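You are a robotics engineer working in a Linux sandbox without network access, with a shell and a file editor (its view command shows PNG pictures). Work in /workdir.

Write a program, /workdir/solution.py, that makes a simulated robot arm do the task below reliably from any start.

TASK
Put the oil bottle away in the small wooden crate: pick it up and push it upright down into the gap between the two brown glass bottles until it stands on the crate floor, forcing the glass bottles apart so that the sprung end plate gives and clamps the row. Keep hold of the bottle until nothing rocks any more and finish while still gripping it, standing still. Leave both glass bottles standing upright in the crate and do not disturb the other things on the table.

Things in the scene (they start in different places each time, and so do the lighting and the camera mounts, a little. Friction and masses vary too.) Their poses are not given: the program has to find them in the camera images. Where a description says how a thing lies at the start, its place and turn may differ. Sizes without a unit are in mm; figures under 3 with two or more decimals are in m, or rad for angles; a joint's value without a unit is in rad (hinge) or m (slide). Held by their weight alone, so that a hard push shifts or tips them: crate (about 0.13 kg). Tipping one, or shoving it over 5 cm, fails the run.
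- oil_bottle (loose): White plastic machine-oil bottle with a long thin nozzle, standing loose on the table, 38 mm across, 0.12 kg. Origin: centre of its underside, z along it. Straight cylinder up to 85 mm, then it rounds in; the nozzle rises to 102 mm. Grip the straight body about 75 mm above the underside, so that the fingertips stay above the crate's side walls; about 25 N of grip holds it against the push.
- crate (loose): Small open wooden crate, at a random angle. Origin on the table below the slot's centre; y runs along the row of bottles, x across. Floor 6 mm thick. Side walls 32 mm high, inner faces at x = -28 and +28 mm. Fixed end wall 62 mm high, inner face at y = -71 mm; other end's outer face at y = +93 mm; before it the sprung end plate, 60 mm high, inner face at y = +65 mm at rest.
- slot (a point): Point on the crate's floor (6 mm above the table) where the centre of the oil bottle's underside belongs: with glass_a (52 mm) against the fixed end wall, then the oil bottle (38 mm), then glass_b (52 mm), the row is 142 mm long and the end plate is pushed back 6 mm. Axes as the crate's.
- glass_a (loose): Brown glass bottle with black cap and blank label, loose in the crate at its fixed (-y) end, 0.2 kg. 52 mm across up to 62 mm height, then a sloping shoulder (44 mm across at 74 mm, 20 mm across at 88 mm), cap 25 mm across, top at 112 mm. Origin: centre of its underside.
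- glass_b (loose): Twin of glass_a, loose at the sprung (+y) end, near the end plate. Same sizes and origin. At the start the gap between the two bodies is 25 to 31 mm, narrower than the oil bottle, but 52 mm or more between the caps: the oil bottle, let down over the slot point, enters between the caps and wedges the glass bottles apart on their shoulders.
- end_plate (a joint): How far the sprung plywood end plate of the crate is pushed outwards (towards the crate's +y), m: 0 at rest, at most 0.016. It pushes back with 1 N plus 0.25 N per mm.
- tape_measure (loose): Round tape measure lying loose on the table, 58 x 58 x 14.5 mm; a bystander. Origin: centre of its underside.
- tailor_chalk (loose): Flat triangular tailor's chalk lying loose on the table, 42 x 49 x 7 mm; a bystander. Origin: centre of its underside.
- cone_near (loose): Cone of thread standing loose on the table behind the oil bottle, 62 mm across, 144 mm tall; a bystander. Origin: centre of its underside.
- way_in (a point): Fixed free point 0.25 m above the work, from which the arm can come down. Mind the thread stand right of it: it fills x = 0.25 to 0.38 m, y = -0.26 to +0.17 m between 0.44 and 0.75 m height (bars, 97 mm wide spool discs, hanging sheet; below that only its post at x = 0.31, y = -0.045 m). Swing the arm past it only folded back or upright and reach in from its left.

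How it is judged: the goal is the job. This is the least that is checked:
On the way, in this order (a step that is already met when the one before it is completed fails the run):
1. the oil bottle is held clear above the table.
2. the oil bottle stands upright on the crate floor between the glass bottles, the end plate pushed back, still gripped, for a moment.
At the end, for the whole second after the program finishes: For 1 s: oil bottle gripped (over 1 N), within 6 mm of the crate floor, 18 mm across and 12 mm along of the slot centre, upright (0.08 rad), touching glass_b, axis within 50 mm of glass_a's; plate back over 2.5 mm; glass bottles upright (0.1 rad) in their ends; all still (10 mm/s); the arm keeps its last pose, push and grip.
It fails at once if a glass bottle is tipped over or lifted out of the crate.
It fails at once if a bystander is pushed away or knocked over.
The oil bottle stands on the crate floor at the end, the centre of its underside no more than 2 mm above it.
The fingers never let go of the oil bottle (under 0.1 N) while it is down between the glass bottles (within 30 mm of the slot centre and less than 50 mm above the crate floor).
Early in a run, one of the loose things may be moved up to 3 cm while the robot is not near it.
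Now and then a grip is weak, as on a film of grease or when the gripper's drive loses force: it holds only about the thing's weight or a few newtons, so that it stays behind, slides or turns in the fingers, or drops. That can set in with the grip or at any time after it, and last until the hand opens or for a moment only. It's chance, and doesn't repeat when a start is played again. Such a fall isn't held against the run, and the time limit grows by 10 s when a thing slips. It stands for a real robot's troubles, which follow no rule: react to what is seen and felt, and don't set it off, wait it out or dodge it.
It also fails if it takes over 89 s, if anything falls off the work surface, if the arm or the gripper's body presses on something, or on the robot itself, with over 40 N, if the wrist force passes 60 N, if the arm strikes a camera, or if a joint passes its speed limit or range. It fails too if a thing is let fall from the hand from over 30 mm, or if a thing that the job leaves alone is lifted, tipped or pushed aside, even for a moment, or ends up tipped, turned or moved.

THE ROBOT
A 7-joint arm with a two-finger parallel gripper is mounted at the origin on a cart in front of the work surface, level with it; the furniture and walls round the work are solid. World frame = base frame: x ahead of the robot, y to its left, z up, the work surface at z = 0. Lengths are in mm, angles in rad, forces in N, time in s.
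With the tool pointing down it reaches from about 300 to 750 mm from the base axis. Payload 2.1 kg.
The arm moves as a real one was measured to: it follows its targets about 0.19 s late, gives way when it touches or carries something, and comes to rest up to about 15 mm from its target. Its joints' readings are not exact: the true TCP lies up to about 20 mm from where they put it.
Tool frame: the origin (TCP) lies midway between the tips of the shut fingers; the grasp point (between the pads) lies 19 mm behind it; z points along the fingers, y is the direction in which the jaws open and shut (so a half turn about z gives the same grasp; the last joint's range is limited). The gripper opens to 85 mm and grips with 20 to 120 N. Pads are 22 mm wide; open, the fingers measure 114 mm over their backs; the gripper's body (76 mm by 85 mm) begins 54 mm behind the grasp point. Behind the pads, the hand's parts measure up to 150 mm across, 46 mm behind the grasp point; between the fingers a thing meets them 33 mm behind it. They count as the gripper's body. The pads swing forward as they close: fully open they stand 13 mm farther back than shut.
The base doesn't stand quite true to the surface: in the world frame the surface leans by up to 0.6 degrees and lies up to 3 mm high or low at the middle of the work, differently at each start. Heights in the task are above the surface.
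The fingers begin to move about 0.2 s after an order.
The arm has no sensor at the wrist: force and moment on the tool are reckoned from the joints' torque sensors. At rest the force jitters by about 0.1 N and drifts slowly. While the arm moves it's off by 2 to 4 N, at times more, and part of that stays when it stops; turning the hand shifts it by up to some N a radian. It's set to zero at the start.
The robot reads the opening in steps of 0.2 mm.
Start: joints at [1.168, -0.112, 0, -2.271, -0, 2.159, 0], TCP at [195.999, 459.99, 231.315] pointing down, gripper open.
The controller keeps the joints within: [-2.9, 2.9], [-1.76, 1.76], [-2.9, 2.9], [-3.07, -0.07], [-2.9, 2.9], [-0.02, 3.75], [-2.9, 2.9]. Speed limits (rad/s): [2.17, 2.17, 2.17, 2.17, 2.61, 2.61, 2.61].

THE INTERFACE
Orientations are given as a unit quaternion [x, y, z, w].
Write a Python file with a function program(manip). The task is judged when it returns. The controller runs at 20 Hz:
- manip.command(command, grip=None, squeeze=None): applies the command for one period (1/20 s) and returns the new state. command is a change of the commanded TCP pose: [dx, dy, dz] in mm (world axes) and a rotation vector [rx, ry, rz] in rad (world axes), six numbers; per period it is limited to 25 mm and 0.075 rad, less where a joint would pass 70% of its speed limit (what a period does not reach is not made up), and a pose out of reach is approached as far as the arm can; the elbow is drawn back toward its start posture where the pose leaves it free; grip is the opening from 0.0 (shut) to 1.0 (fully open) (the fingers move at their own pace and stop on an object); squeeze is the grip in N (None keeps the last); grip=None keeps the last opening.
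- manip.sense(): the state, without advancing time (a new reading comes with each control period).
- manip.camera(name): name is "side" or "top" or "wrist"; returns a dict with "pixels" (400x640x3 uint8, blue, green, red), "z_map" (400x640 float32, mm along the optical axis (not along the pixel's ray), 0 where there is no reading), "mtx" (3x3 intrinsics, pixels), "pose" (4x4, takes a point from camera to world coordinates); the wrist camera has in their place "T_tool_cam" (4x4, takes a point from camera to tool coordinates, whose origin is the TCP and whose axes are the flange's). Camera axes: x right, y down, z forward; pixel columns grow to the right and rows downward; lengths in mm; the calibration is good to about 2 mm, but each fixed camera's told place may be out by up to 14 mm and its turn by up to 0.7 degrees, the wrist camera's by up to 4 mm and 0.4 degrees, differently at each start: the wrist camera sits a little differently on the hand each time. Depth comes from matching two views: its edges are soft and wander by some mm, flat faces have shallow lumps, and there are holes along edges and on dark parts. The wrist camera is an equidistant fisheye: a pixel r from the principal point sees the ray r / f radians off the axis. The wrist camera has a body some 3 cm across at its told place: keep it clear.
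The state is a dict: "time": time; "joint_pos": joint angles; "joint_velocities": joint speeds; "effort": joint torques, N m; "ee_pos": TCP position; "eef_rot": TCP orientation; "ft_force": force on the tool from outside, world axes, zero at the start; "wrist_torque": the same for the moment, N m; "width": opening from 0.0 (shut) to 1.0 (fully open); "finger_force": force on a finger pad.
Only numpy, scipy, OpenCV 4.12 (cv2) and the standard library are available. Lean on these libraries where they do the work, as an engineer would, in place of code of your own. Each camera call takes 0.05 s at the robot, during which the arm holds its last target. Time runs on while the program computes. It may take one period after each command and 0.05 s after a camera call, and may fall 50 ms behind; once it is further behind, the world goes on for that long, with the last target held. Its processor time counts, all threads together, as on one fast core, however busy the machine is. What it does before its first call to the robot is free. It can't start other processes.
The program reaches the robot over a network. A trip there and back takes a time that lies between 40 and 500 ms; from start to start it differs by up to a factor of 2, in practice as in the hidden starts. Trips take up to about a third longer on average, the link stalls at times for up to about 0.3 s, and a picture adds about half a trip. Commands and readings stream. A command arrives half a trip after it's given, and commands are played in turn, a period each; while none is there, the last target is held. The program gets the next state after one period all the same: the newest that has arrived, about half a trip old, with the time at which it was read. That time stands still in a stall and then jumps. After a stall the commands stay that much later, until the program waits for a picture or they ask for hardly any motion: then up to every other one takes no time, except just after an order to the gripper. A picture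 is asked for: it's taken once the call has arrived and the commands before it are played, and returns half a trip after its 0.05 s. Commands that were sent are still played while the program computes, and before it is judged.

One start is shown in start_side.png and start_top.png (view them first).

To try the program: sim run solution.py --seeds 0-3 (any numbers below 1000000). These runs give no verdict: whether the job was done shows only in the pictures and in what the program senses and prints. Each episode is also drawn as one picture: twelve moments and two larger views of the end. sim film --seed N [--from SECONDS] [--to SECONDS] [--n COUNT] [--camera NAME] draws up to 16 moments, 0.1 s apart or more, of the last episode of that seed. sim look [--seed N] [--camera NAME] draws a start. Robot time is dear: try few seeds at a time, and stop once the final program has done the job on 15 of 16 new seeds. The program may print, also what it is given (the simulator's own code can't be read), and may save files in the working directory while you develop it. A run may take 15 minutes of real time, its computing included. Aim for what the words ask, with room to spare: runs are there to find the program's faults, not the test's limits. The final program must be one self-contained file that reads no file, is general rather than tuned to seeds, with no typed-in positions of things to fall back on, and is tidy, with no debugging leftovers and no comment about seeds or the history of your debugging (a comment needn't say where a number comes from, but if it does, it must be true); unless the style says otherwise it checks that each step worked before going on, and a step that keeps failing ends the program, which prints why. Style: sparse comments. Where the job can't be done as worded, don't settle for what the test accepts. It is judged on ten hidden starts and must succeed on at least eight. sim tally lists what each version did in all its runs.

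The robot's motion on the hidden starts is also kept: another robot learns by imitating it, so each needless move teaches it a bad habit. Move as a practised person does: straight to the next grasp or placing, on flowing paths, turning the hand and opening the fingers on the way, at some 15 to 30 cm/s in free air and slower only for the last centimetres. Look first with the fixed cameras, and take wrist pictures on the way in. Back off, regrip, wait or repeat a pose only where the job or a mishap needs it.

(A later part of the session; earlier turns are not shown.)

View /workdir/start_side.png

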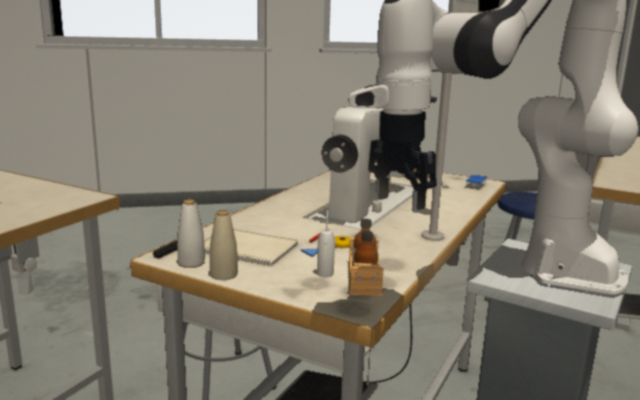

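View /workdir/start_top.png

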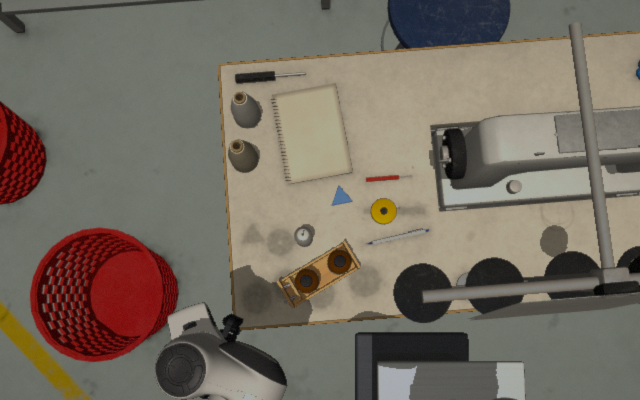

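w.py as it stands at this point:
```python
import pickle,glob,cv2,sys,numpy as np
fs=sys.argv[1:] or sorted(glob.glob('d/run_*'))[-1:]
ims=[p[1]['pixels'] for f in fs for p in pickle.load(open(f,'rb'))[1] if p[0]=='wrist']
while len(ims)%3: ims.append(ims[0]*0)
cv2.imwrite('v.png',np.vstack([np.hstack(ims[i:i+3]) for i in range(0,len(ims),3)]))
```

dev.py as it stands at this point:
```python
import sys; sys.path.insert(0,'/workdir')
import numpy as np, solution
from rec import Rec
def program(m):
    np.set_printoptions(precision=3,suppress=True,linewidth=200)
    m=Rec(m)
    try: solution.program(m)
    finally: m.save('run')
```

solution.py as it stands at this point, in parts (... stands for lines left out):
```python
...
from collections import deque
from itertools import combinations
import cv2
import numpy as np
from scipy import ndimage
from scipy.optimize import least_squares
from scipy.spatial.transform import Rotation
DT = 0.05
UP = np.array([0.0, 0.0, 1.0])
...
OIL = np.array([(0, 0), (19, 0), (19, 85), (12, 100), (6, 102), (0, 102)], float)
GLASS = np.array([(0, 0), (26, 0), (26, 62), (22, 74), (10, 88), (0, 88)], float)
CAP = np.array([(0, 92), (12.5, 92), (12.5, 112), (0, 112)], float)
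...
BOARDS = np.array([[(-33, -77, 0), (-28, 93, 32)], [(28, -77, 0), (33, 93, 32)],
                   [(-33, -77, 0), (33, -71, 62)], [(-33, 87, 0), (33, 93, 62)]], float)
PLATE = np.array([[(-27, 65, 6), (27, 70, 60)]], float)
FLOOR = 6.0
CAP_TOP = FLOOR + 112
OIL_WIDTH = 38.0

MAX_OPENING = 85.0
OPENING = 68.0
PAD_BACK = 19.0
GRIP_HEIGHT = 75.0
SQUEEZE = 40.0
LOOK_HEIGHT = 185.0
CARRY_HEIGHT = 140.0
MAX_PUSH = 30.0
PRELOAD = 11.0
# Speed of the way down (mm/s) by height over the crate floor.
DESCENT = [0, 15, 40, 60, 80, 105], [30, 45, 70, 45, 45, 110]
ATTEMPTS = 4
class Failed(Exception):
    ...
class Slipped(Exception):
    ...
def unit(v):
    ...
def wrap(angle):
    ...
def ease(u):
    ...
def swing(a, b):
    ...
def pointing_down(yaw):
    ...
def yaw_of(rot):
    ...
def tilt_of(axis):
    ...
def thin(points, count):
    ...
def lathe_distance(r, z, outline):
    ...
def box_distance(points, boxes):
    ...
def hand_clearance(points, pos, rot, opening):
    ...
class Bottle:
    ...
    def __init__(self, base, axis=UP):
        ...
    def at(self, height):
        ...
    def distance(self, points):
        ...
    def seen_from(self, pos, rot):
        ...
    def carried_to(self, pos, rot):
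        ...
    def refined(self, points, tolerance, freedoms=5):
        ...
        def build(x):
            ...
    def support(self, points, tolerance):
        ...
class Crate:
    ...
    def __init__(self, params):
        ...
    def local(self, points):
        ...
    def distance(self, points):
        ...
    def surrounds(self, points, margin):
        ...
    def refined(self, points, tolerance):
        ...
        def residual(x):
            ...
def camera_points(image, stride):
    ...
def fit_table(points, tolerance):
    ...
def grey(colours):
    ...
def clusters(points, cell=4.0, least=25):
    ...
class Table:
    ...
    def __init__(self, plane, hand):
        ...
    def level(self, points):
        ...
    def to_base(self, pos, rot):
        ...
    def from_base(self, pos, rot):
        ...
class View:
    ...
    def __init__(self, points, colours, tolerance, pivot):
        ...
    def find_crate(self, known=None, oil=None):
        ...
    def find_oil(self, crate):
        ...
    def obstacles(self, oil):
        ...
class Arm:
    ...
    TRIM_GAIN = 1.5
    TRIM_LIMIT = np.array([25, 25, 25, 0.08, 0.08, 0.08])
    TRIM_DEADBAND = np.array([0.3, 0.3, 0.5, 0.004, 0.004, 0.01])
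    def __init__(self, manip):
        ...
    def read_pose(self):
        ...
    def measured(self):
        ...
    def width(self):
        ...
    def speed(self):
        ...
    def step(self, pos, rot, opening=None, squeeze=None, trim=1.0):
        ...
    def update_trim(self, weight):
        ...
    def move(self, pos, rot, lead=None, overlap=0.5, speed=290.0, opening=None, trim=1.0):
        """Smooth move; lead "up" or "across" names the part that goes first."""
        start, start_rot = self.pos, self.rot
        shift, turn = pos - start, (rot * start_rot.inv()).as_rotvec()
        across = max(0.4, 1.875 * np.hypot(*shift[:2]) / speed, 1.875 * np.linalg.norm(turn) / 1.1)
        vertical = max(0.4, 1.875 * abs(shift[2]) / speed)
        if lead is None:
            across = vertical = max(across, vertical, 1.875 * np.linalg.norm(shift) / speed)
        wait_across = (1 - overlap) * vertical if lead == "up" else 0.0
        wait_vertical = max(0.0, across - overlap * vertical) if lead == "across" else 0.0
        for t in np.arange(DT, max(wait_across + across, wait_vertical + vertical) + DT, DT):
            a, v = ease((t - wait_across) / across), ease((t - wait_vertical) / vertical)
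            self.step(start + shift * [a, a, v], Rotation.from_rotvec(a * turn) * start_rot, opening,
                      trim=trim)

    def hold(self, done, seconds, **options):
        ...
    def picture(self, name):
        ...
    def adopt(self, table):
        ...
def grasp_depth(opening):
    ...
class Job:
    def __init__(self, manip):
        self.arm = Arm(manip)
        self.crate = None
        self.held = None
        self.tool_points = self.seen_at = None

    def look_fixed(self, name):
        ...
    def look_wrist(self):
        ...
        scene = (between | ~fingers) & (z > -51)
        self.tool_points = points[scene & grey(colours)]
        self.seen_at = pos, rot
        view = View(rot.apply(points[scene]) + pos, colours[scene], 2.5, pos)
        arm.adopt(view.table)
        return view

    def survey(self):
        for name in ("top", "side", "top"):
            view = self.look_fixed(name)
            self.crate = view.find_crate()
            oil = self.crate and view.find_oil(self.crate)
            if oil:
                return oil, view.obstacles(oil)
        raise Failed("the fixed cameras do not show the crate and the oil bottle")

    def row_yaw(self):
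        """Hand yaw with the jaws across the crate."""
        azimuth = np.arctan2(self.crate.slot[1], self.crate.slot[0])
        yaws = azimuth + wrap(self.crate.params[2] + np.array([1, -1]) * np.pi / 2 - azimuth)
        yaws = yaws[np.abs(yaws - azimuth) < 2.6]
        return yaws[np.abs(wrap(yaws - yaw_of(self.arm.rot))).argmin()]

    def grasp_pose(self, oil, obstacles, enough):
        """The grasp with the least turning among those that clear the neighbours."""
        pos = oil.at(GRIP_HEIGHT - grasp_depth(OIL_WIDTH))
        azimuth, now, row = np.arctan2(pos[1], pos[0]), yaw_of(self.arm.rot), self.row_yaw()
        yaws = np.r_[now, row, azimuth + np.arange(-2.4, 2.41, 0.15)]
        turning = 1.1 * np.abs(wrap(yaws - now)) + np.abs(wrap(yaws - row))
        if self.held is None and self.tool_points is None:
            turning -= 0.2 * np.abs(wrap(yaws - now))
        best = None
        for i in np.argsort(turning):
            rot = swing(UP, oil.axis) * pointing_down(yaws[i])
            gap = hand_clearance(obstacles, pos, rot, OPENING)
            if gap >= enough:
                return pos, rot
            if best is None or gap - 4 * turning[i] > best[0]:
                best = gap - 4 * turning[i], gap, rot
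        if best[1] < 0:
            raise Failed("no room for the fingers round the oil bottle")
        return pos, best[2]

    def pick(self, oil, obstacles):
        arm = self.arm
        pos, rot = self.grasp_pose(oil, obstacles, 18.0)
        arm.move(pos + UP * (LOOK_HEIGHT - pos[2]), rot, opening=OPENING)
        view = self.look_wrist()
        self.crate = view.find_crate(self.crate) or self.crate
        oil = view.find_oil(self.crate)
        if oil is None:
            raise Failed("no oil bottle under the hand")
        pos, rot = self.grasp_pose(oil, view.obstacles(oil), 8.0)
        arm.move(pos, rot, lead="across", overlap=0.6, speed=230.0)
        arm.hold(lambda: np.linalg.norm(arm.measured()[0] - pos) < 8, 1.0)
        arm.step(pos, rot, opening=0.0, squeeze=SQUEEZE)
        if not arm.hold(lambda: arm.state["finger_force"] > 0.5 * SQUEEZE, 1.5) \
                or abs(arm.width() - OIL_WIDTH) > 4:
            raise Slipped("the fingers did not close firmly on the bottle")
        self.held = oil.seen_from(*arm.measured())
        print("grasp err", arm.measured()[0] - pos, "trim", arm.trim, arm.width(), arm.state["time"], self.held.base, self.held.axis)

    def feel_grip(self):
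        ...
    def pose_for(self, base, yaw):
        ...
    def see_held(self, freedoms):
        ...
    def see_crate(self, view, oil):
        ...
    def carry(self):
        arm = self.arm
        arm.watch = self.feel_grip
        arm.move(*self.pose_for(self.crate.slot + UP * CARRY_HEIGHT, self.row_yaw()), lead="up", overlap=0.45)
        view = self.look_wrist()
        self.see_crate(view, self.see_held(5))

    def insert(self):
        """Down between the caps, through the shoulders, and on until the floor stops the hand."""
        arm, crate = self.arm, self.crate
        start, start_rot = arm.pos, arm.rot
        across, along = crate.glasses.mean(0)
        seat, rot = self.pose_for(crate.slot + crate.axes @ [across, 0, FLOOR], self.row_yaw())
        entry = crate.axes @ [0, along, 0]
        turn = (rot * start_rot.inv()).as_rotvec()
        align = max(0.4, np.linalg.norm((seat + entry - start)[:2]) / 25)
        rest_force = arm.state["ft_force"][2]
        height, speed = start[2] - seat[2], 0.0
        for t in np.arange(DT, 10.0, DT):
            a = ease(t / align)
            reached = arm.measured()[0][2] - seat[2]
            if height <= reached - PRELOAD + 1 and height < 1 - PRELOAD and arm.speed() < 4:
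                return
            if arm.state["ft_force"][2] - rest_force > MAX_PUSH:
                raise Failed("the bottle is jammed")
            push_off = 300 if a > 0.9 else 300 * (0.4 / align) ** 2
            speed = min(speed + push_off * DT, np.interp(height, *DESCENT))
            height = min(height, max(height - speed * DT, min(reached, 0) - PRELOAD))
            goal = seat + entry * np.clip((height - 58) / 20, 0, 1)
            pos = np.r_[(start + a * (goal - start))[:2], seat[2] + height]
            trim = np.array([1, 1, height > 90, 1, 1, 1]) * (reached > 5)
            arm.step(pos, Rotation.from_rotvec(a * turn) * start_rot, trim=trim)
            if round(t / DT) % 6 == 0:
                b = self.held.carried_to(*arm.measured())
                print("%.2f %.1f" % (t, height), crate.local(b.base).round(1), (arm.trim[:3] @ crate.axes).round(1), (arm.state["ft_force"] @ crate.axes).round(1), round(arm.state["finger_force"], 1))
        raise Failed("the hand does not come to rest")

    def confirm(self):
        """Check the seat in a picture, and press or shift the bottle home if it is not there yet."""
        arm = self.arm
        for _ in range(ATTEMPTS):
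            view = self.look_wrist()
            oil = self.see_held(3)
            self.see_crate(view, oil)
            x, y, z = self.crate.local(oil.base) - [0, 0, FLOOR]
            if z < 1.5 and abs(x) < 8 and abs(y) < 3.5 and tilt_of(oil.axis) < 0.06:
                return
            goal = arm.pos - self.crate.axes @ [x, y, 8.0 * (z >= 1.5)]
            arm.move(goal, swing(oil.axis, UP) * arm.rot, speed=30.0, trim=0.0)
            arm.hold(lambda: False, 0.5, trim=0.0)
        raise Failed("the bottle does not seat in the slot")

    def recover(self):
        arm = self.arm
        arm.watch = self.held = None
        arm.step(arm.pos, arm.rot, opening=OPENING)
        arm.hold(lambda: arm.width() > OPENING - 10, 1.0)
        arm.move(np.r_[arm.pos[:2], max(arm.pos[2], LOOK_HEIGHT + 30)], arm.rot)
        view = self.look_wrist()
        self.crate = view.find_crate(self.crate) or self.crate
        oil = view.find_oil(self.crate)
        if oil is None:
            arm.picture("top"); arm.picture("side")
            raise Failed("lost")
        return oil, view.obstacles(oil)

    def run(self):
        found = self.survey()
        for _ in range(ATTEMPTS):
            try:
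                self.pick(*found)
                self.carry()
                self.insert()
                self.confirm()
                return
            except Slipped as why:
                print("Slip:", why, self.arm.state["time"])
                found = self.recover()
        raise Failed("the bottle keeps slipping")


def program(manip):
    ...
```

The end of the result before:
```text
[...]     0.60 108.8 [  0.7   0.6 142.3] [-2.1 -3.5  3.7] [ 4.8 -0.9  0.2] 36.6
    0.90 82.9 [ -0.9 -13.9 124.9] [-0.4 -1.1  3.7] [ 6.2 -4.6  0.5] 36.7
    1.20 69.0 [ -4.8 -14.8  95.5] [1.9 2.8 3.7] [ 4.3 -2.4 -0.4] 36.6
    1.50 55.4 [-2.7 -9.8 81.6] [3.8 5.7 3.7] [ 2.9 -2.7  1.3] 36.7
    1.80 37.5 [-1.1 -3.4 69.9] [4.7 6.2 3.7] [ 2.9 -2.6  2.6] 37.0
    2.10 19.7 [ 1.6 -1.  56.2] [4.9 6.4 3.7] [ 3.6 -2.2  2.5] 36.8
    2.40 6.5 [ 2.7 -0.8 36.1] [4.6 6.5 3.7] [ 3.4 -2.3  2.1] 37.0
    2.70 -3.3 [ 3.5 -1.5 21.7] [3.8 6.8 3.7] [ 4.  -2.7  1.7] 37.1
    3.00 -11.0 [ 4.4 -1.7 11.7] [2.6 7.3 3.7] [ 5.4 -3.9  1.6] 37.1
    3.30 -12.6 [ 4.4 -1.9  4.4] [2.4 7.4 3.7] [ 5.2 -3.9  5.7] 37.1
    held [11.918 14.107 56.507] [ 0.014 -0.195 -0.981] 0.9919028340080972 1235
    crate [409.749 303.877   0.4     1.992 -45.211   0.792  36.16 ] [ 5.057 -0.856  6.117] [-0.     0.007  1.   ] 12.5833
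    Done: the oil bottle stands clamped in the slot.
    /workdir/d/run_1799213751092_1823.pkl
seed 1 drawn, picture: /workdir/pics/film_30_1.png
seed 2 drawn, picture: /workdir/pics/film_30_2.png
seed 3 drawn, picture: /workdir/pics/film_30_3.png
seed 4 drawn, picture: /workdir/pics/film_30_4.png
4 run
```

```bash
cd /workdir; python3 w.py d/run_1799213751092_1823.pkl; sim film --seed 4 --from 2.5 --to 7 --n 16 --camera wrist; cat > lg.py <<'E'
import pickle,sys,numpy as np
np.set_printoptions(precision=1,suppress=True,linewidth=200)
log,pics=pickle.load(open(sys.argv[1],'rb'));T=pics[0][2]['ee_pos'].copy()
for c,g,s in log:
    T+=c[:3]
    if float(sys.argv[2])<s['time']<float(sys.argv[3]):print('%.2f'%s['time'],T,s['ee_pos'],s['ft_force'],g,'w %.1f f %.1f'%(s['width']*85,s['finger_force']))
E
python3 lg.py d/run_1799213751092_1823.pkl 2.6 6.5
```

View /workdir/v.png

```text
picture: /workdir/pics/part_1_4.png
2.61 [532.4 443.8 185. ] [528.9 434.5 187. ] [-0.5  4.6  1. ] None w 67.9 f 0.0
2.66 [532.4 443.8 185. ] [531.5 434.8 186.4] [-0.9  4.2  1.2] None w 67.9 f 0.0
2.71 [532.4 443.8 185. ] [533.2 435.4 186. ] [-1.4  4.5  0.9] None w 67.9 f 0.0
2.76 [532.4 443.8 185. ] [534.1 436.1 185.7] [-1.6  4.6  1. ] None w 67.9 f 0.0
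3.19 [532.7 443.7 184.9] [534.1 440.9 186.3] [-0.4  3.1  0.8] None w 67.9 f 0.0
3.24 [534.2 443.3 183.8] [534.1 440.9 186.3] [-0.4  3.2  0.7] None w 67.9 f 0.0
3.30 [537.2 442.5 181.5] [534.2 440.8 186.3] [-0.3  3.3  1. ] None w 67.9 f 0.0
3.35 [541.3 441.4 177.5] [534.3 440.8 186.3] [-0.2  3.4  1. ] None w 67.9 f 0.0
3.39 [545.4 440.3 171.6] [534.3 440.7 186.3] [-0.2  3.3  0.9] None w 67.9 f 0.0
3.45 [548.5 439.5 164.1] [534.2 440.8 186.3] [-0.1  3.2  1.1] None w 67.9 f 0.0
3.50 [550.1 439.1 155. ] [534.2 440.8 186.2] [-0.1  3.5  1.1] None w 67.9 f 0.0
3.55 [550.4 439.  144.6] [534.6 440.6 185.8] [-0.4  3.8  1.5] None w 67.9 f 0.0
3.59 [550.4 439.  133.5] [535.2 440.2 185.1] [-0.4  4.1  1.7] None w 67.9 f 0.0
3.64 [550.4 439.  122.1] [536.2 439.1 183.4] [0.5 5.5 2.2] None w 67.9 f 0.0
3.69 [550.4 439.  110.7] [537.6 437.4 180.6] [-0.2  5.2  2.4] None w 67.9 f 0.0
3.73 [550.4 439.   99.9] [539.1 436.  177.1] [0.3 4.7 3.3] None w 67.9 f 0.0
3.78 [550.4 439.   90.1] [541.4 434.8 171.6] [0.4 5.5 3.3] None w 67.9 f 0.0
3.84 [550.4 439.1  81.7] [544.1 434.1 163.2] [-0.2  4.9  4.2] None w 67.9 f 0.0
3.90 [550.4 439.2  75. ] [546.5 434.2 152.6] [0.9 5.1 1.4] None w 67.9 f 0.0
3.94 [550.4 439.2  70. ] [547.8 434.6 143.8] [0.7 4.4 2.5] None w 67.9 f 0.0
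3.97 [550.4 439.2  66.8] [548.3 434.8 138.1] [0.7 4.  2.2] None w 67.9 f 0.0
3.97 [550.4 439.2  65.1] [548.3 434.8 138.1] [0.7 4.  2.2] None w 67.9 f 0.0
3.97 [550.4 439.2  64.6] [548.3 434.8 138.1] [0.7 4.  2.2] None w 67.9 f 0.0
3.97 [550.4 439.2  64.5] [548.3 434.8 138.1] [0.7 4.  2.2] None w 67.9 f 0.0
4.19 [550.4 439.2  64.5] [548.9 436.2  86.7] [0.2 2.5 0.3] None w 67.9 f 0.0
4.25 [550.4 439.2  64.5] [548.7 435.9  78.3] [2.2 1.9 0.8] None w 67.9 f 0.3
4.30 [550.4 439.2  64.5] [548.6 435.5  74. ] [1.8 1.3 0.2] None w 67.9 f 0.3
4.34 [550.5 439.2  64.5] [548.6 435.3  72.3] [1.8 1.9 0.5] None w 67.9 f 0.0
4.39 [550.7 439.2  64.5] [548.6 435.3  71.7] [1.6 2.  1.4] 0.0 w 67.9 f 0.0
4.44 [550.8 439.2  64.5] [548.6 435.6  71.7] [1.6 1.8 2.1] None w 67.9 f 0.2
4.50 [551.  439.2  64.5] [548.8 435.9  71.6] [1.6 1.6 2. ] None w 67.9 f 0.2
4.53 [551.1 439.2  64.5] [548.8 436.   71.5] [1.5 1.5 1.9] None w 67.9 f 0.2
4.59 [551.3 439.2  64.5] [548.9 436.2  71.2] [1.4 1.7 2.1] None w 67.9 f 0.3
4.64 [551.4 439.2  64.2] [549.  436.2  70.8] [1.5 1.6 2. ] None w 67.9 f 0.3
4.70 [551.5 439.2  63.9] [549.1 436.1  70.5] [1.4 1.7 2. ] None w 67.9 f 0.3
4.74 [551.6 439.2  63.5] [549.1 436.   70.2] [1.6 1.9 2.2] None w 67.9 f 0.3
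4.79 [551.8 439.2  63.2] [549.2 436.   70.1] [1.5 1.5 2.1] None w 67.9 f 0.2
4.85 [551.9 439.2  62.8] [549.4 436.1  70. ] [1.4 1.7 2.2] None w 67.9 f 0.3
4.89 [552.  439.2  62.5] [549.6 436.2  70. ] [1.5 1.9 1.9] None w 67.9 f 0.2
4.94 [552.  439.2  62.1] [550.  436.3  70. ] [1.3 1.8 1.9] None w 65.7 f 0.4
4.99 [552.1 439.2  61.8] [550.6 436.4  70.2] [1.3 1.8 1.6] None w 58.7 f 0.4
5.04 [552.1 439.2  61.4] [551.  436.5  70.3] [1.2 2.1 1.4] None w 51.3 f 0.3
5.09 [552.1 439.2  61.1] [551.4 436.6  70.4] [0.9 2.6 1.3] None w 43.7 f 0.3
5.14 [552.1 439.2  60.7] [552.1 436.7  70.6] [0.9 3.2 2.6] None w 38.0 f 36.7
5.19 [552.  439.1  60.5] [552.6 437.2  70.9] [0.7 2.4 2.4] None w 37.8 f 37.1
5.25 [551.9 439.1  61.4] [552.8 437.3  70.9] [0.6 2.1 2.3] None w 37.8 f 37.2
5.30 [551.8 439.   64.1] [552.9 437.5  70.9] [0.6 2.  3. ] None w 37.8 f 37.2
5.34 [551.7 438.9  69. ] [553.1 437.6  70.9] [0.4 1.8 3.2] None w 37.8 f 37.3
5.39 [551.5 438.8  76.3] [553.3 437.7  70.9] [0.2 2.  3.5] None w 37.8 f 37.3
5.45 [551.4 438.7  85.8] [553.6 437.9  70.9] [0.2 2.1 3.9] None w 37.8 f 37.3
5.49 [551.2 438.6  97.3] [553.8 438.1  70.9] [0.4 2.1 4.4] None w 37.8 f 37.3
5.54 [551.  438.4 110.6] [554.  438.2  70.8] [0.1 1.8 4.6] None w 37.8 f 37.4
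5.59 [550.8 438.3 124.8] [554.2 438.4  70.9] [0.1 1.9 4.9] None w 37.8 f 37.4
5.65 [550.6 438.1 139.2] [554.4 438.5  70.8] [-0.2  1.8  5. ] None w 37.8 f 37.4
5.70 [550.3 437.9 153.3] [554.6 438.6  70.9] [-0.1  1.9  4.8] None w 37.8 f 37.3
5.75 [550.  437.7 166.4] [554.6 438.7  70.9] [-0.2  2.1  4.4] None w 37.8 f 37.3
5.79 [549.6 437.3 177.9] [554.6 438.8  71.1] [-0.   2.3  2.1] None w 37.8 f 36.9
5.85 [549.  436.8 187.5] [554.6 439.   71.3] [ 1.1  3.2 -1.6] None w 37.8 f 36.6
5.89 [548.1 436.  194.8] [554.5 439.3  71.9] [ 0.6  2.9 -2.4] None w 37.8 f 36.6
5.94 [547.  435.  199.7] [554.9 440.1  73.9] [-0.   2.7 -3.7] None w 37.8 f 36.6
5.99 [545.5 433.5 202.5] [555.9 441.2  78.4] [ 1.1  3.6 -4.6] None w 37.8 f 36.6
6.05 [543.6 431.7 203.8] [556.6 442.2  86.9] [ 2.1  4.5 -6. ] None w 37.8 f 36.6
6.10 [541.2 429.5 204.3] [556.5 442.4  97.2] [ 1.7  3.5 -5.8] None w 37.8 f 36.6
6.14 [538.9 427.3 204.3] [556.3 442.5 107.8] [ 1.7  3.1 -5.7] None w 37.8 f 36.6
6.19 [536.2 424.8 204.3] [556.  442.6 122.4] [ 1.4  3.3 -4.1] None w 37.8 f 36.6
6.25 [533.1 421.9 204.3] [555.6 442.6 140.8] [ 1.8  4.  -0.6] None w 37.8 f 36.6
6.29 [529.7 418.7 204.3] [555.2 442.4 154. ] [ 1.4  3.  -0.6] None w 37.8 f 36.6
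6.34 [525.9 415.1 204.3] [554.5 442.  168.8] [ 0.8  1.5 -0.2] None w 37.8 f 36.7
6.39 [521.7 411.3 204.3] [553.6 441.4 181.6] [0.3 1.2 0.4] None w 37.8 f 36.7
6.44 [517.2 407.1 204.3] [552.5 440.6 191.9] [-0.1  2.2 -0.3] None w 37.8 f 36.7
```

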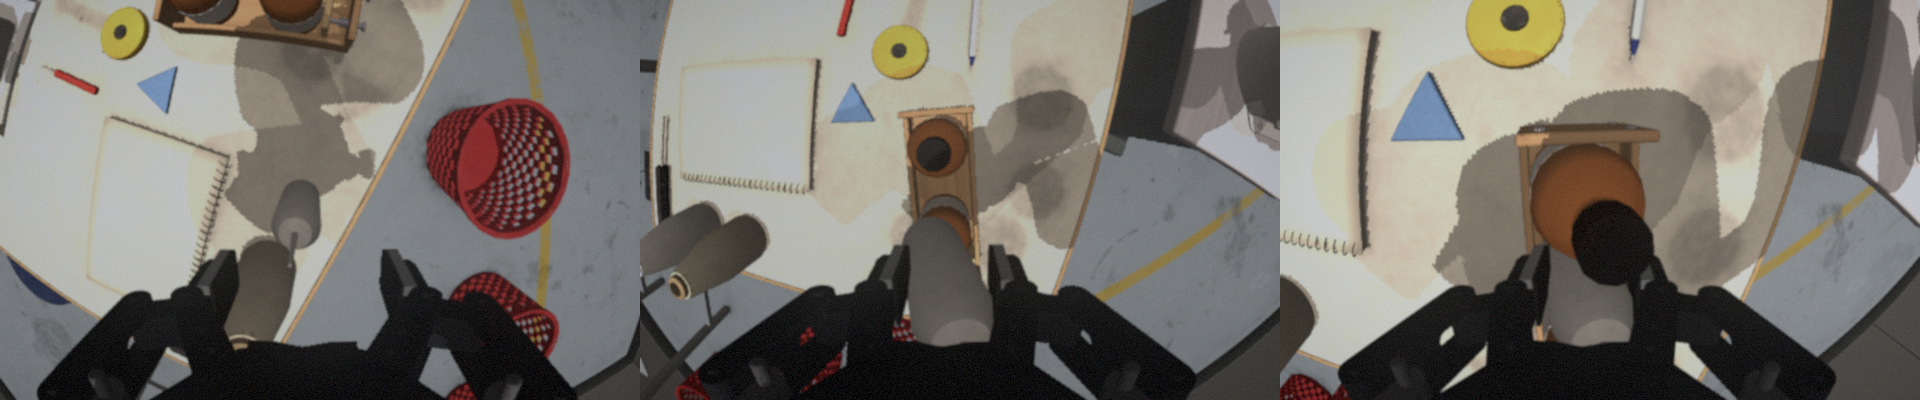

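View /workdir/pics/part_1_4.png

```bash
cd /workdir; sim film --seed 4 --from 2.6 --to 5.6 --n 16 --camera side
```

View /workdir/pics/part_2_4.png

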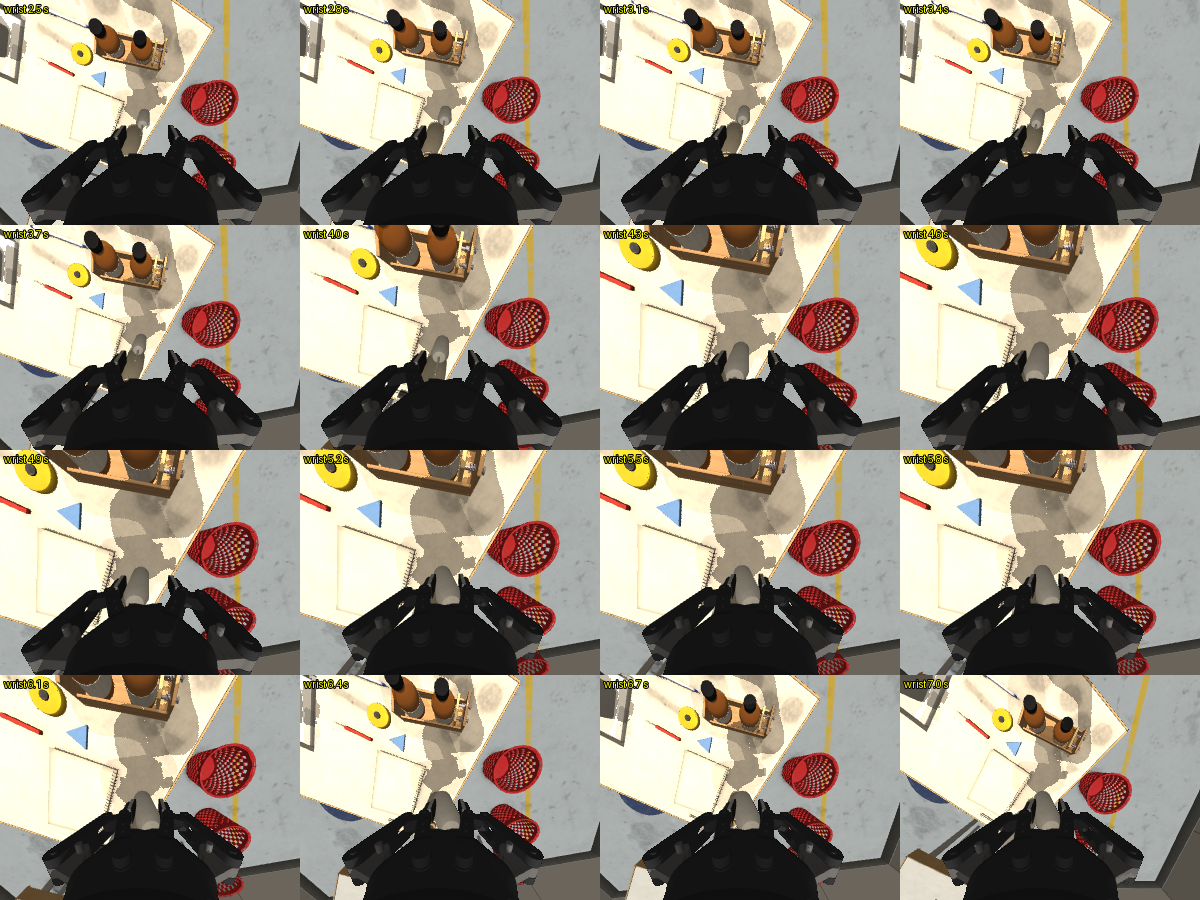

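```text
picture: /workdir/pics/part_2_4.png
```

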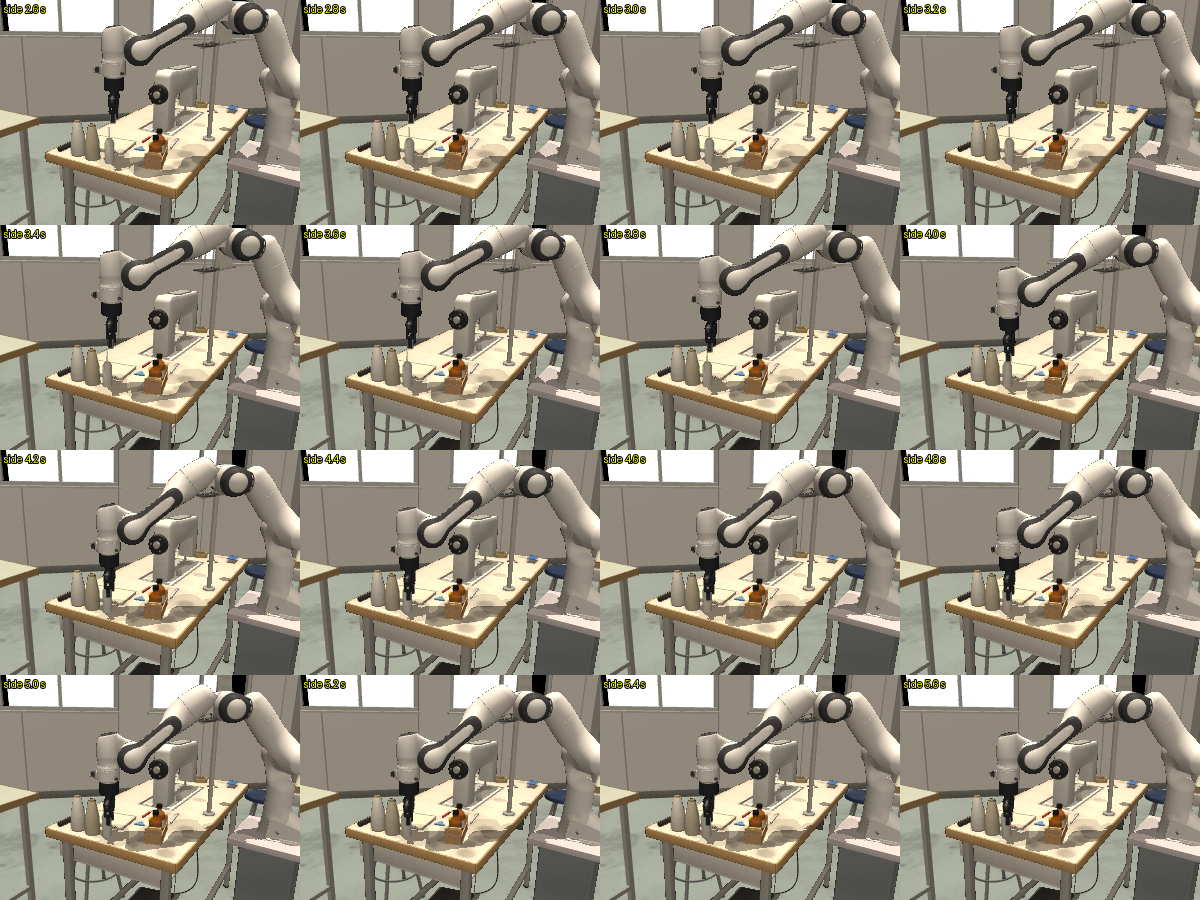

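```bash
cd /workdir; sim film --seed 4 --from 2.8 --to 3.9 --n 12 --camera wrist; python3 - <<'E'
import cv2,numpy as np
i=cv2.imread('pics/part_3_4.png');print(i.shape)
t=[cv2.resize(i[r*225+60:r*225+170,c*300+90:c*300+200],None,fx=3,fy=3,interpolation=cv2.INTER_CUBIC) for r in range(3) for c in range(4)]
cv2.imwrite('v.png',np.vstack([np.hstack(t[k*4:k*4+4]) for k in range(3)]))
E
```

View /workdir/v.png

```text
picture: /workdir/pics/part_3_4.png
(675, 1200, 3)
```

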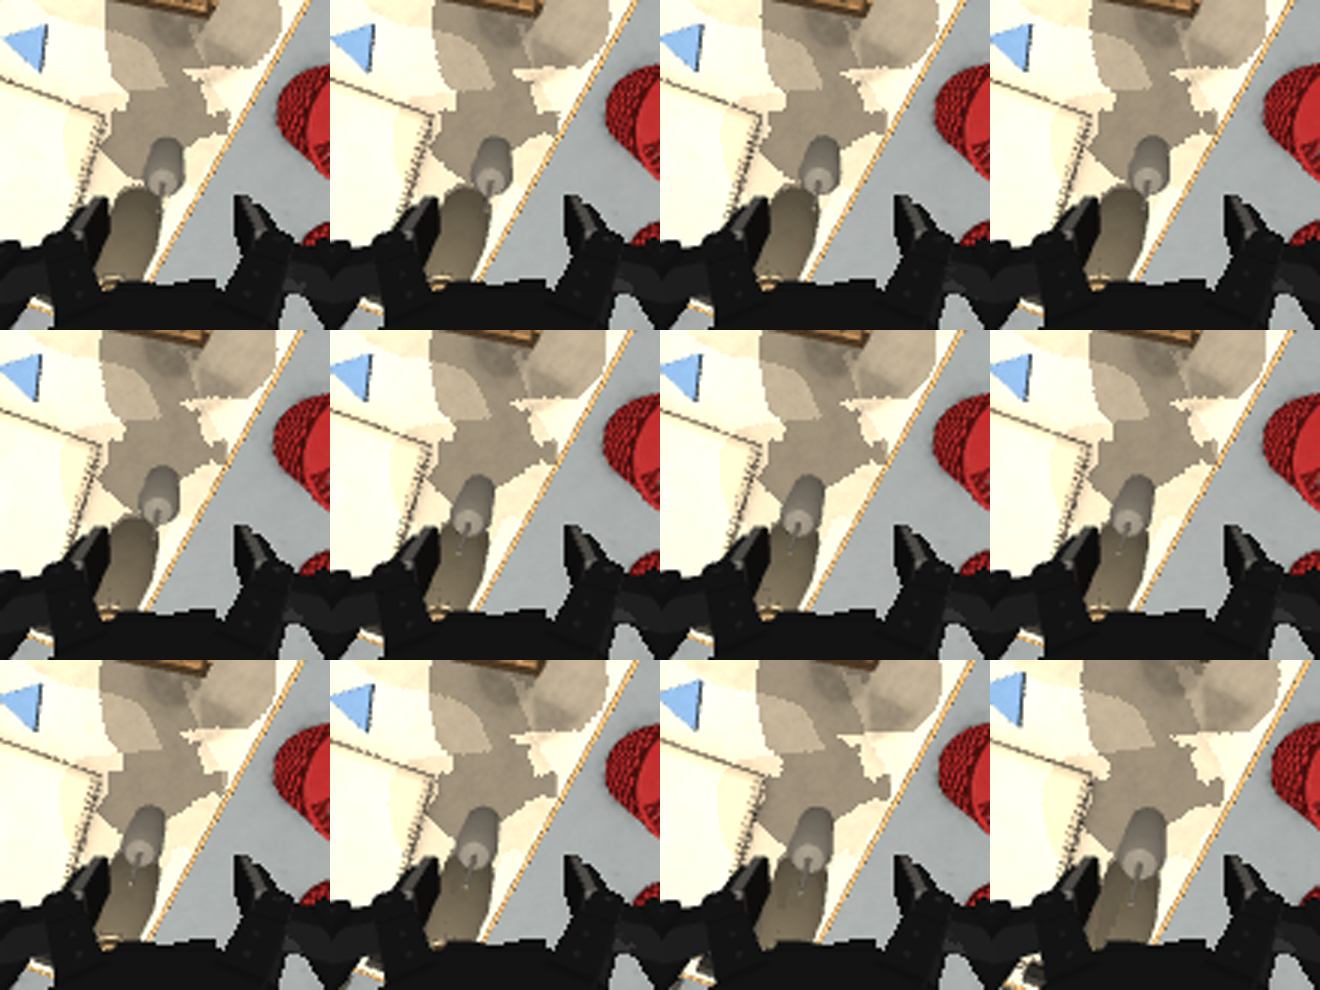

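```bash
cd /workdir; python3 - <<'E'
s=open('solution.py').read()
a=s.index('    def survey');b=s.index('    def row_yaw')
s=s[:a]+'''    def survey(self):
        """Find everything with a fixed camera, and tie it to the arm with the wrist camera."""
        for name in ("top", "side", "top"):
            view = self.look_fixed(name)
            crate = view.find_crate()
            oil = crate and view.find_oil(crate)
            if oil:
                break
        else:
            raise Failed("the fixed cameras do not show the crate and the oil bottle")
        near = self.look_wrist()
        self.crate = near.find_crate(crate) or crate
        seen = near.find_oil(self.crate)
        shift = seen.base - oil.base if seen else self.crate.slot - crate.slot
        print("survey", oil.base, shift, bool(seen), self.crate.slot - crate.slot)
        self.obstacles = view.obstacles(oil) + shift
        return Bottle(oil.base + shift, oil.axis)

'''+s[b:]
s=s.replace("        self.held = None\n        self.tool","        self.held = None\n        self.obstacles = np.empty((0, 3))\n        self.tool")
s=s.replace('''        turning = 1.1 * np.abs(wrap(yaws - now)) + np.abs(wrap(yaws - row))
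        if self.held is None and self.tool_points is None:
            turning -= 0.2 * np.abs(wrap(yaws - now))
''','''        turning = np.abs(wrap(yaws - now)) + row_weight * np.abs(wrap(yaws - row))
''').replace("obstacles, enough):","obstacles, enough, row_weight):")
s=s.replace("if best[1] < 0:","if best[1] < -2:")
a=s.index('    def pick');b=s.index("        arm.step(pos, rot, opening=0.0")
s=s[:a]+'''    def pick(self, oil):
        """The last look is taken with the fingertips just over the bottle, as it may have been moved."""
        arm = self.arm
        pos, rot = self.grasp_pose(oil, self.obstacles, 18.0, 1.2)
        for _ in range(ATTEMPTS):
            arm.move(pos + LOOK_BACK * oil.axis, rot, lead="across", overlap=0.75, opening=OPENING)
            view = self.look_wrist()
            self.crate = view.find_crate(self.crate) or self.crate
            oil = view.find_oil(self.crate)
            if oil is None:
                raise Slipped("no oil bottle under the hand")
            obstacles = np.r_[self.obstacles, view.obstacles(oil)]
            pos, rot = self.grasp_pose(oil, obstacles, 7.0, 0.3)
            print("look", oil.base, pos - arm.pos, yaw_of(rot), yaw_of(arm.rot), hand_clearance(obstacles, pos, rot, OPENING), arm.state["time"])
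            if (rot * arm.rot.inv()).magnitude() < 0.35 and np.linalg.norm((pos - arm.pos)[:2]) < 50:
                break
            arm.move(arm.pos + 40 * UP, arm.rot)
        else:
            raise Failed("the hand does not line up with the oil bottle")
        arm.move(pos, rot, lead="across", overlap=0.4, speed=160.0)
'''+s[b:]
s=s.replace("LOOK_HEIGHT = 185.0","LOOK_BACK = 66.0\nSEARCH_HEIGHT = 215.0").replace("LOOK_HEIGHT + 30","SEARCH_HEIGHT")
s=s.replace('''        if lead is None:
            across''','''        if lead == "across":
            vertical = max(vertical, 0.55 * across)
        if lead is None:
            across''')
a=s.index('        arm.move(*self.pose_for(self.crate.slot + UP * CARRY');b=s.index("    def insert")
s=s[:a]+'''        for attempt in range(ATTEMPTS):
            above = self.crate.slot + UP * CARRY_HEIGHT
            arm.move(*self.pose_for(above, self.row_yaw()), lead=None if attempt else "up", overlap=0.45)
            view = self.look_wrist()
            oil = self.see_held(5)
            self.see_crate(view, oil)
            if np.hypot(*self.crate.local(oil.base)[:2]) < 14 and tilt_of(oil.axis) < 0.06:
                return
        raise Failed("the bottle does not line up with the slot")

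'''+s[b:]
s=s.replace("        return oil, view.obstacles(oil)\n\n    def run","        self.obstacles = np.r_[self.obstacles, view.obstacles(oil)]\n        return oil\n\n    def run").replace("self.pick(*found)","self.pick(oil)").replace("found = self","oil = self")
s=s.replace("% 6 == 0","% 12 == 6")
open('solution.py','w').write(s)
E
sim run dev.py --seeds 4-11 | grep -v drawn
```

```text
seed 4: ran (14.35 s, 0.37 s of it while the program computed)
  peaks (forces smoothed over 0.04 s; joint_speed as a share of its limit): {'wrist_N': 5.47, 'joint_speed': 0.42}
  printed:
    survey [532.355 440.727   0.   ] [18.108  5.634  0.   ] True [18.965  6.374  0.   ]
    look [551.665 436.664   0.   ] [  1.202  -9.697 -64.782] 0.5311389590940001 0.531138959094 17.25944533979918 3.8417
    grasp err [ 1.284  1.818 -1.687] trim [ 2.301  2.301 -0.643  0.003 -0.014 -0.002] 36.77892271662763 5.6167 [-1.758  1.217 51.718] [-0.005 -0.006 -1.   ]
    held [-1.218  0.825 52.07 ] [-0.007 -0.004 -1.   ] 1.0 2176
    crate [413.079 304.29    0.365  -0.734 -42.899  -1.015  37.489] [  0.653   4.676 144.046] [0.002 0.008 1.   ] 9.2917
    0.30 119.9 [  0.    4.3 143.9] [-2.5 -1.9  4.5] [ 4.8 -3.7 -0.6] 40.1
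    0.90 73.7 [ -5.6  -2.7 108.1] [-0.2 -2.7  4.3] [ 3.2 -2.1  0.3] 40.1
    1.50 44.4 [-2.  -1.9 75.9] [ 2.3 -2.7  4.3] [ 2.3 -1.9  1.5] 40.2
    2.10 10.6 [ 1.5  1.3 45.9] [ 1.1 -2.9  4.3] [3.5 1.2 3.1] 40.3
    2.70 -9.2 [-0.1  1.8 17.7] [ 0.5 -4.1  4.3] [5.1 0.1 1.8] 40.3
    held [-1.216  0.861 52.079] [-0.007 -0.004 -1.   ] 1.0 1606
    crate [411.464 305.029   0.383   2.031 -43.851   0.724  45.366] [1.009 0.483 5.896] [-0.003 -0.001  1.   ] 12.9083
    Done: the oil bottle stands clamped in the slot.
    /workdir/d/run_1799213904849_1996.pkl
seed 5: ran (11.67 s, 0.36 s of it while the program computed)
  peaks (forces smoothed over 0.04 s; joint_speed as a share of its limit): {'wrist_N': 9.65, 'joint_speed': 0.53}
  printed:
    survey [481.537 388.707   0.   ] [10.236 -4.488  0.   ] True [ 5.95 -1.99  0.  ]
    look [495.438 378.823   0.   ] [  3.666  -5.396 -65.12 ] 2.1138886222915665 2.1138886222915665 26.28226704456904 3.225
    grasp err [-0.631  0.663 -0.148] trim [ 1.768  2.893 -0.071  0.007 -0.003  0.003] 36.77892271662763 4.8 [-1.081  0.609 53.247] [ 0.004 -0.008 -1.   ]
    held [-0.212 -0.256 53.501] [ 0.005 -0.004 -1.   ] 1.0 2137
    crate [348.372 304.662   0.557  -2.19  -43.98   -0.659  38.421] [  1.387  -0.871 140.986] [0.022 0.002 1.   ] 6.975
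    0.30 120.9 [  1.4  -0.9 140.7] [1.1 0.2 0.3] [-1.2 -3.7 -0.7] 40.7
    0.90 74.0 [-3.4 -3.2 98.6] [0.8 0.4 0.3] [-3.7 -2.3 -0.8] 40.7
    1.50 44.9 [-1.5 -1.  69.9] [1.5 0.7 0.3] [-2.5 -1.4  2.8] 40.9
    2.10 10.9 [ 0.3  1.2 36.8] [0.8 0.3 0.3] [-1.8 -0.5  2.7] 40.8
    2.70 -8.9 [ 0.3  1.7 11.5] [-0.  -0.9  0.3] [-1.9 -0.6  3.4] 40.8
    held [-0.179 -0.275 53.534] [ 0.005 -0.004 -1.   ] 1.0 1527
    crate [349.301 306.879   0.551   2.056 -43.988  -1.853  45.574] [-1.307  0.213  6.122] [-0.008 -0.001  1.   ] 10.2583
    Done: the oil bottle stands clamped in the slot.
    /workdir/d/run_1799213901782_1999.pkl
seed 6: ran (10.96 s, 0.34 s of it while the program computed)
  peaks (forces smoothed over 0.04 s; joint_speed as a share of its limit): {'wrist_N': 7.87, 'joint_speed': 0.41}
  printed:
    survey [436.14  428.635   0.   ] [10.517 13.061  0.   ] True [ 7.367 10.574  0.   ]
    look [447.248 434.986   0.   ] [  0.591  -6.71  -65.648] 1.6797047905461546 1.6797047905461546 17.06452594759807 2.8667
    grasp err [-0.225 -0.357 -0.099] trim [ 0.12   3.202 -0.367  0.011 -0.     0.001] 36.53208430913349 4.375 [ 0.571  0.461 53.3  ] [-0.004 -0.004 -1.   ]
    held [ 1.951  0.188 53.122] [-0.004 -0.01  -1.   ] 1.0 2149
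    crate [386.57  340.242   0.599   2.054 -44.038  -0.776  34.51 ] [  1.673   4.844 139.467] [ 0.017 -0.011  1.   ] 6.3333
    0.30 120.2 [  1.6   4.9 139. ] [0.4 0.3 0.4] [-3.2  3.7 -1.4] 40.1
    0.90 73.8 [-2.2 -3.7 96.8] [ 0.3 -0.4  0.4] [-5.2  3.4  1.2] 40.1
    1.50 44.5 [-0.3 -1.8 70. ] [ 1.4 -0.8  0.4] [-5.2  3.6  3.7] 40.4
    2.10 10.7 [ 0.   0.2 34.7] [ 1.6 -0.8  0.4] [-5.4  4.1  1.6] 40.2
    2.70 -9.1 [ 0.8  0.6 10.1] [ 1.6 -0.8  0.4] [-4.7  4.4  2. ] 40.2
    held [ 1.899  0.154 53.127] [-0.004 -0.01  -1.   ] 1.0 1482
    crate [385.996 342.977   0.616  -1.041 -46.635   1.698  42.191] [ 0.171 -2.108  6.331] [-0.003 -0.001  1.   ] 9.55
    Done: the oil bottle stands clamped in the slot.
    /workdir/d/run_1799213901750_1998.pkl
seed 7: ran (11.79 s, 0.33 s of it while the program computed)
  peaks (forces smoothed over 0.04 s; joint_speed as a share of its limit): {'wrist_N': 6.94, 'joint_speed': 0.45}
  printed:
    survey [498.477 362.767   0.   ] [2.273 7.126 0.   ] True [2.919 1.663 0.   ]
    look [501.209 362.146   0.   ] [  0.458  -7.746 -63.749] 1.235928843792123 1.235928843792123 15.526046456488807 3.2583
    grasp err [-0.372  0.822 -0.248] trim [ 1.231  2.868 -0.212  0.008 -0.003  0.001] 36.28524590163934 4.7167 [-0.438  1.043 53.15 ] [-0.004 -0.008 -1.   ]
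    held [ 1.575  1.364 53.397] [-0.007  0.004 -1.   ] 1.0 2145
    crate [459.956 255.306   0.502  -0.871 -42.795   0.487  36.285] [  6.346   3.691 142.782] [ 0.021 -0.005  1.   ] 7.025
    0.30 120.3 [  5.8   3.7 142.2] [-0.5 -0.3  2.7] [0.9 2.1 1.5] 40.1
    0.90 73.8 [ -3.1  -2.  101.1] [-0.5 -1.2  2.7] [-0.7  2.4  1.6] 40.0
    1.50 44.6 [-1.  -0.5 72.3] [ 1.  -1.9  2.7] [-2.2 -0.7  2.4] 40.2
    2.10 10.7 [ 0.2  0.5 39. ] [ 0.9 -1.9  2.7] [-0.9  4.   1.4] 40.2
    2.70 -9.1 [ 0.5  0.8 13.7] [ 0.7 -2.3  2.7] [-2.6  4.5  2.3] 40.2
    held [ 1.527  1.343 53.329] [-0.007  0.004 -1.   ] 1.0 1624
    crate [461.702 257.143   0.511   1.551 -44.121   2.672  44.911] [-1.512 -0.142  5.973] [-0.007  0.001  1.   ] 10.3917
    Done: the oil bottle stands clamped in the slot.
    /workdir/d/run_1799213903444_2004.pkl
seed 8: ran (9.42 s, 0.29 s of it while the program computed)
  peaks (forces smoothed over 0.04 s; joint_speed as a share of its limit): {'wrist_N': 1.32, 'joint_speed': 0.55}
  printed:
    survey [399.586 362.186   0.   ] [12.626 13.627  0.   ] True [12.675 11.626  0.   ]
    look [426.085 376.303   0.   ] [ 13.872   0.49  -66.155] 0.873436051533496 2.522460716418262 4.2574570345664 4.075
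    Stopped: no room for the fingers round the oil bottle
    /workdir/d/run_1799213919931_2029.pkl
seed 9: ran (12.47 s, 0.3 s of it while the program computed)
  peaks (forces smoothed over 0.04 s; joint_speed as a share of its limit): {'wrist_N': 7.65, 'joint_speed': 0.54}
  printed:
    survey [427.804 423.871   0.   ] [-4.16  -0.019  0.   ] True [-4.001  2.351  0.   ]
    look [443.305 424.99    0.   ] [ 19.66    1.138 -66.306] 2.5222048428977066 2.5222048428977066 41.7365673496941 3.9167
    grasp err [-0.099  2.018  1.273] trim [ 2.311  6.909 -0.943  0.013  0.003  0.   ] 36.53208430913349 5.5167 [-1.237 -1.508 54.678] [-0.    -0.001 -1.   ]
    held [-1.306 -1.118 54.619] [ 0.001  0.001 -1.   ] 0.9970986460348162 2068
    crate [376.797 302.813   0.949  -0.417 -42.75   -1.028  35.117] [ 10.48    1.419 137.377] [ 0.028 -0.008  1.   ] 7.6333
    0.30 119.0 [ 10.4   1.7 137.3] [ 2.1  0.  -0. ] [ 2.7  2.8 -4.3] 40.1
    0.90 73.3 [ -0.8  -1.8 102.4] [ 0.5 -1.3 -0. ] [ 2.1  5.5 -2.6] 40.1
    1.50 43.9 [-1.  -1.9 72.3] [ 1.  -1.8 -0. ] [2.  3.1 0.3] 40.2
    2.10 10.2 [-1.  -0.4 38.6] [ 1.  -1.7 -0. ] [0.9 4.7 0.5] 40.3
    2.70 -9.4 [-0.8 -0.1 11.2] [ 1.1 -1.6 -0. ] [ 1.3  4.1 -0.9] 40.2
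    held [-1.406 -1.071 54.653] [ 0.001  0.001 -1.   ] 0.9940789473684211 1520
    crate [375.963 304.305   0.942  -1.889 -45.796   2.29   43.387] [-1.08  -1.912  5.873] [-0.005  0.002  1.   ] 11.0167
    Done: the oil bottle stands clamped in the slot.
    /workdir/d/run_1799213924577_2032.pkl
seed 10: ran (4.83 s, 0.24 s of it while the program computed)
  peaks (forces smoothed over 0.04 s; joint_speed as a share of its limit): {'wrist_N': 1.24, 'joint_speed': 0.51}
  printed:
    survey [442.035 368.594   0.   ] [20.853 -3.37   0.   ] True [12.677  1.576  0.   ]
    Stopped: no room for the fingers round the oil bottle
    /workdir/d/run_1799213911852_2035.pkl
seed 11: ran (12.2 s, 0.35 s of it while the program computed)
  peaks (forces smoothed over 0.04 s; joint_speed as a share of its limit): {'wrist_N': 9.25, 'joint_speed': 0.5}
  printed:
    survey [429.405 298.982   0.   ] [22.777 14.718  0.   ] True [25.352  9.436  0.   ]
    look [449.414 306.43    0.   ] [ -2.767  -7.27  -64.04 ] 1.9494522416975686 1.9494522416975686 15.58347865580646 3.5833
    grasp err [-0.839 -1.441  0.978] trim [ 1.072  3.018 -0.036  0.011 -0.001  0.   ] 36.77892271662763 5.1917 [ 1.263  1.517 54.37 ] [-0.004 -0.004 -1.   ]
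    held [ 2.382 -0.031 54.172] [-0.007 -0.005 -1.   ] 0.9981264637002342 2135
    crate [336.29  335.69    0.344  -1.769 -42.924   0.864  36.519] [  0.793   5.157 138.661] [ 0.016 -0.017  1.   ] 7.2333
    0.30 119.8 [  0.8   4.8 138.7] [ 0.1 -1.   0.6] [ 2.4  1.3 -2.4] 40.3
    0.90 73.6 [ -4.3  -3.2 106.7] [-0.3 -3.3  0.6] [ 2.7 -2.   0.2] 40.3
    1.50 44.3 [-1.7 -3.6 74.3] [ 1.9 -2.2  0.6] [ 0.1 -1.   0.7] 40.3
    2.10 10.5 [ 1.2 -0.3 43.4] [ 0.9 -1.6  0.6] [0.3 1.5 3.6] 40.4
    2.70 -9.2 [-0.5 -0.1 13.8] [ 0.8 -1.5  0.6] [-1.   2.9  4. ] 40.4
    held [ 2.449 -0.107 54.106] [-0.007 -0.005 -1.   ] 0.9955012853470437 1556
    crate [336.595 337.238   0.34    2.12  -45.761   1.997  43.411] [-1.133 -1.5    6.236] [-0.005  0.004  1.   ] 10.75
    Done: the oil bottle stands clamped in the slot.
    /workdir/d/run_1799213925903_2048.pkl
8 run
```

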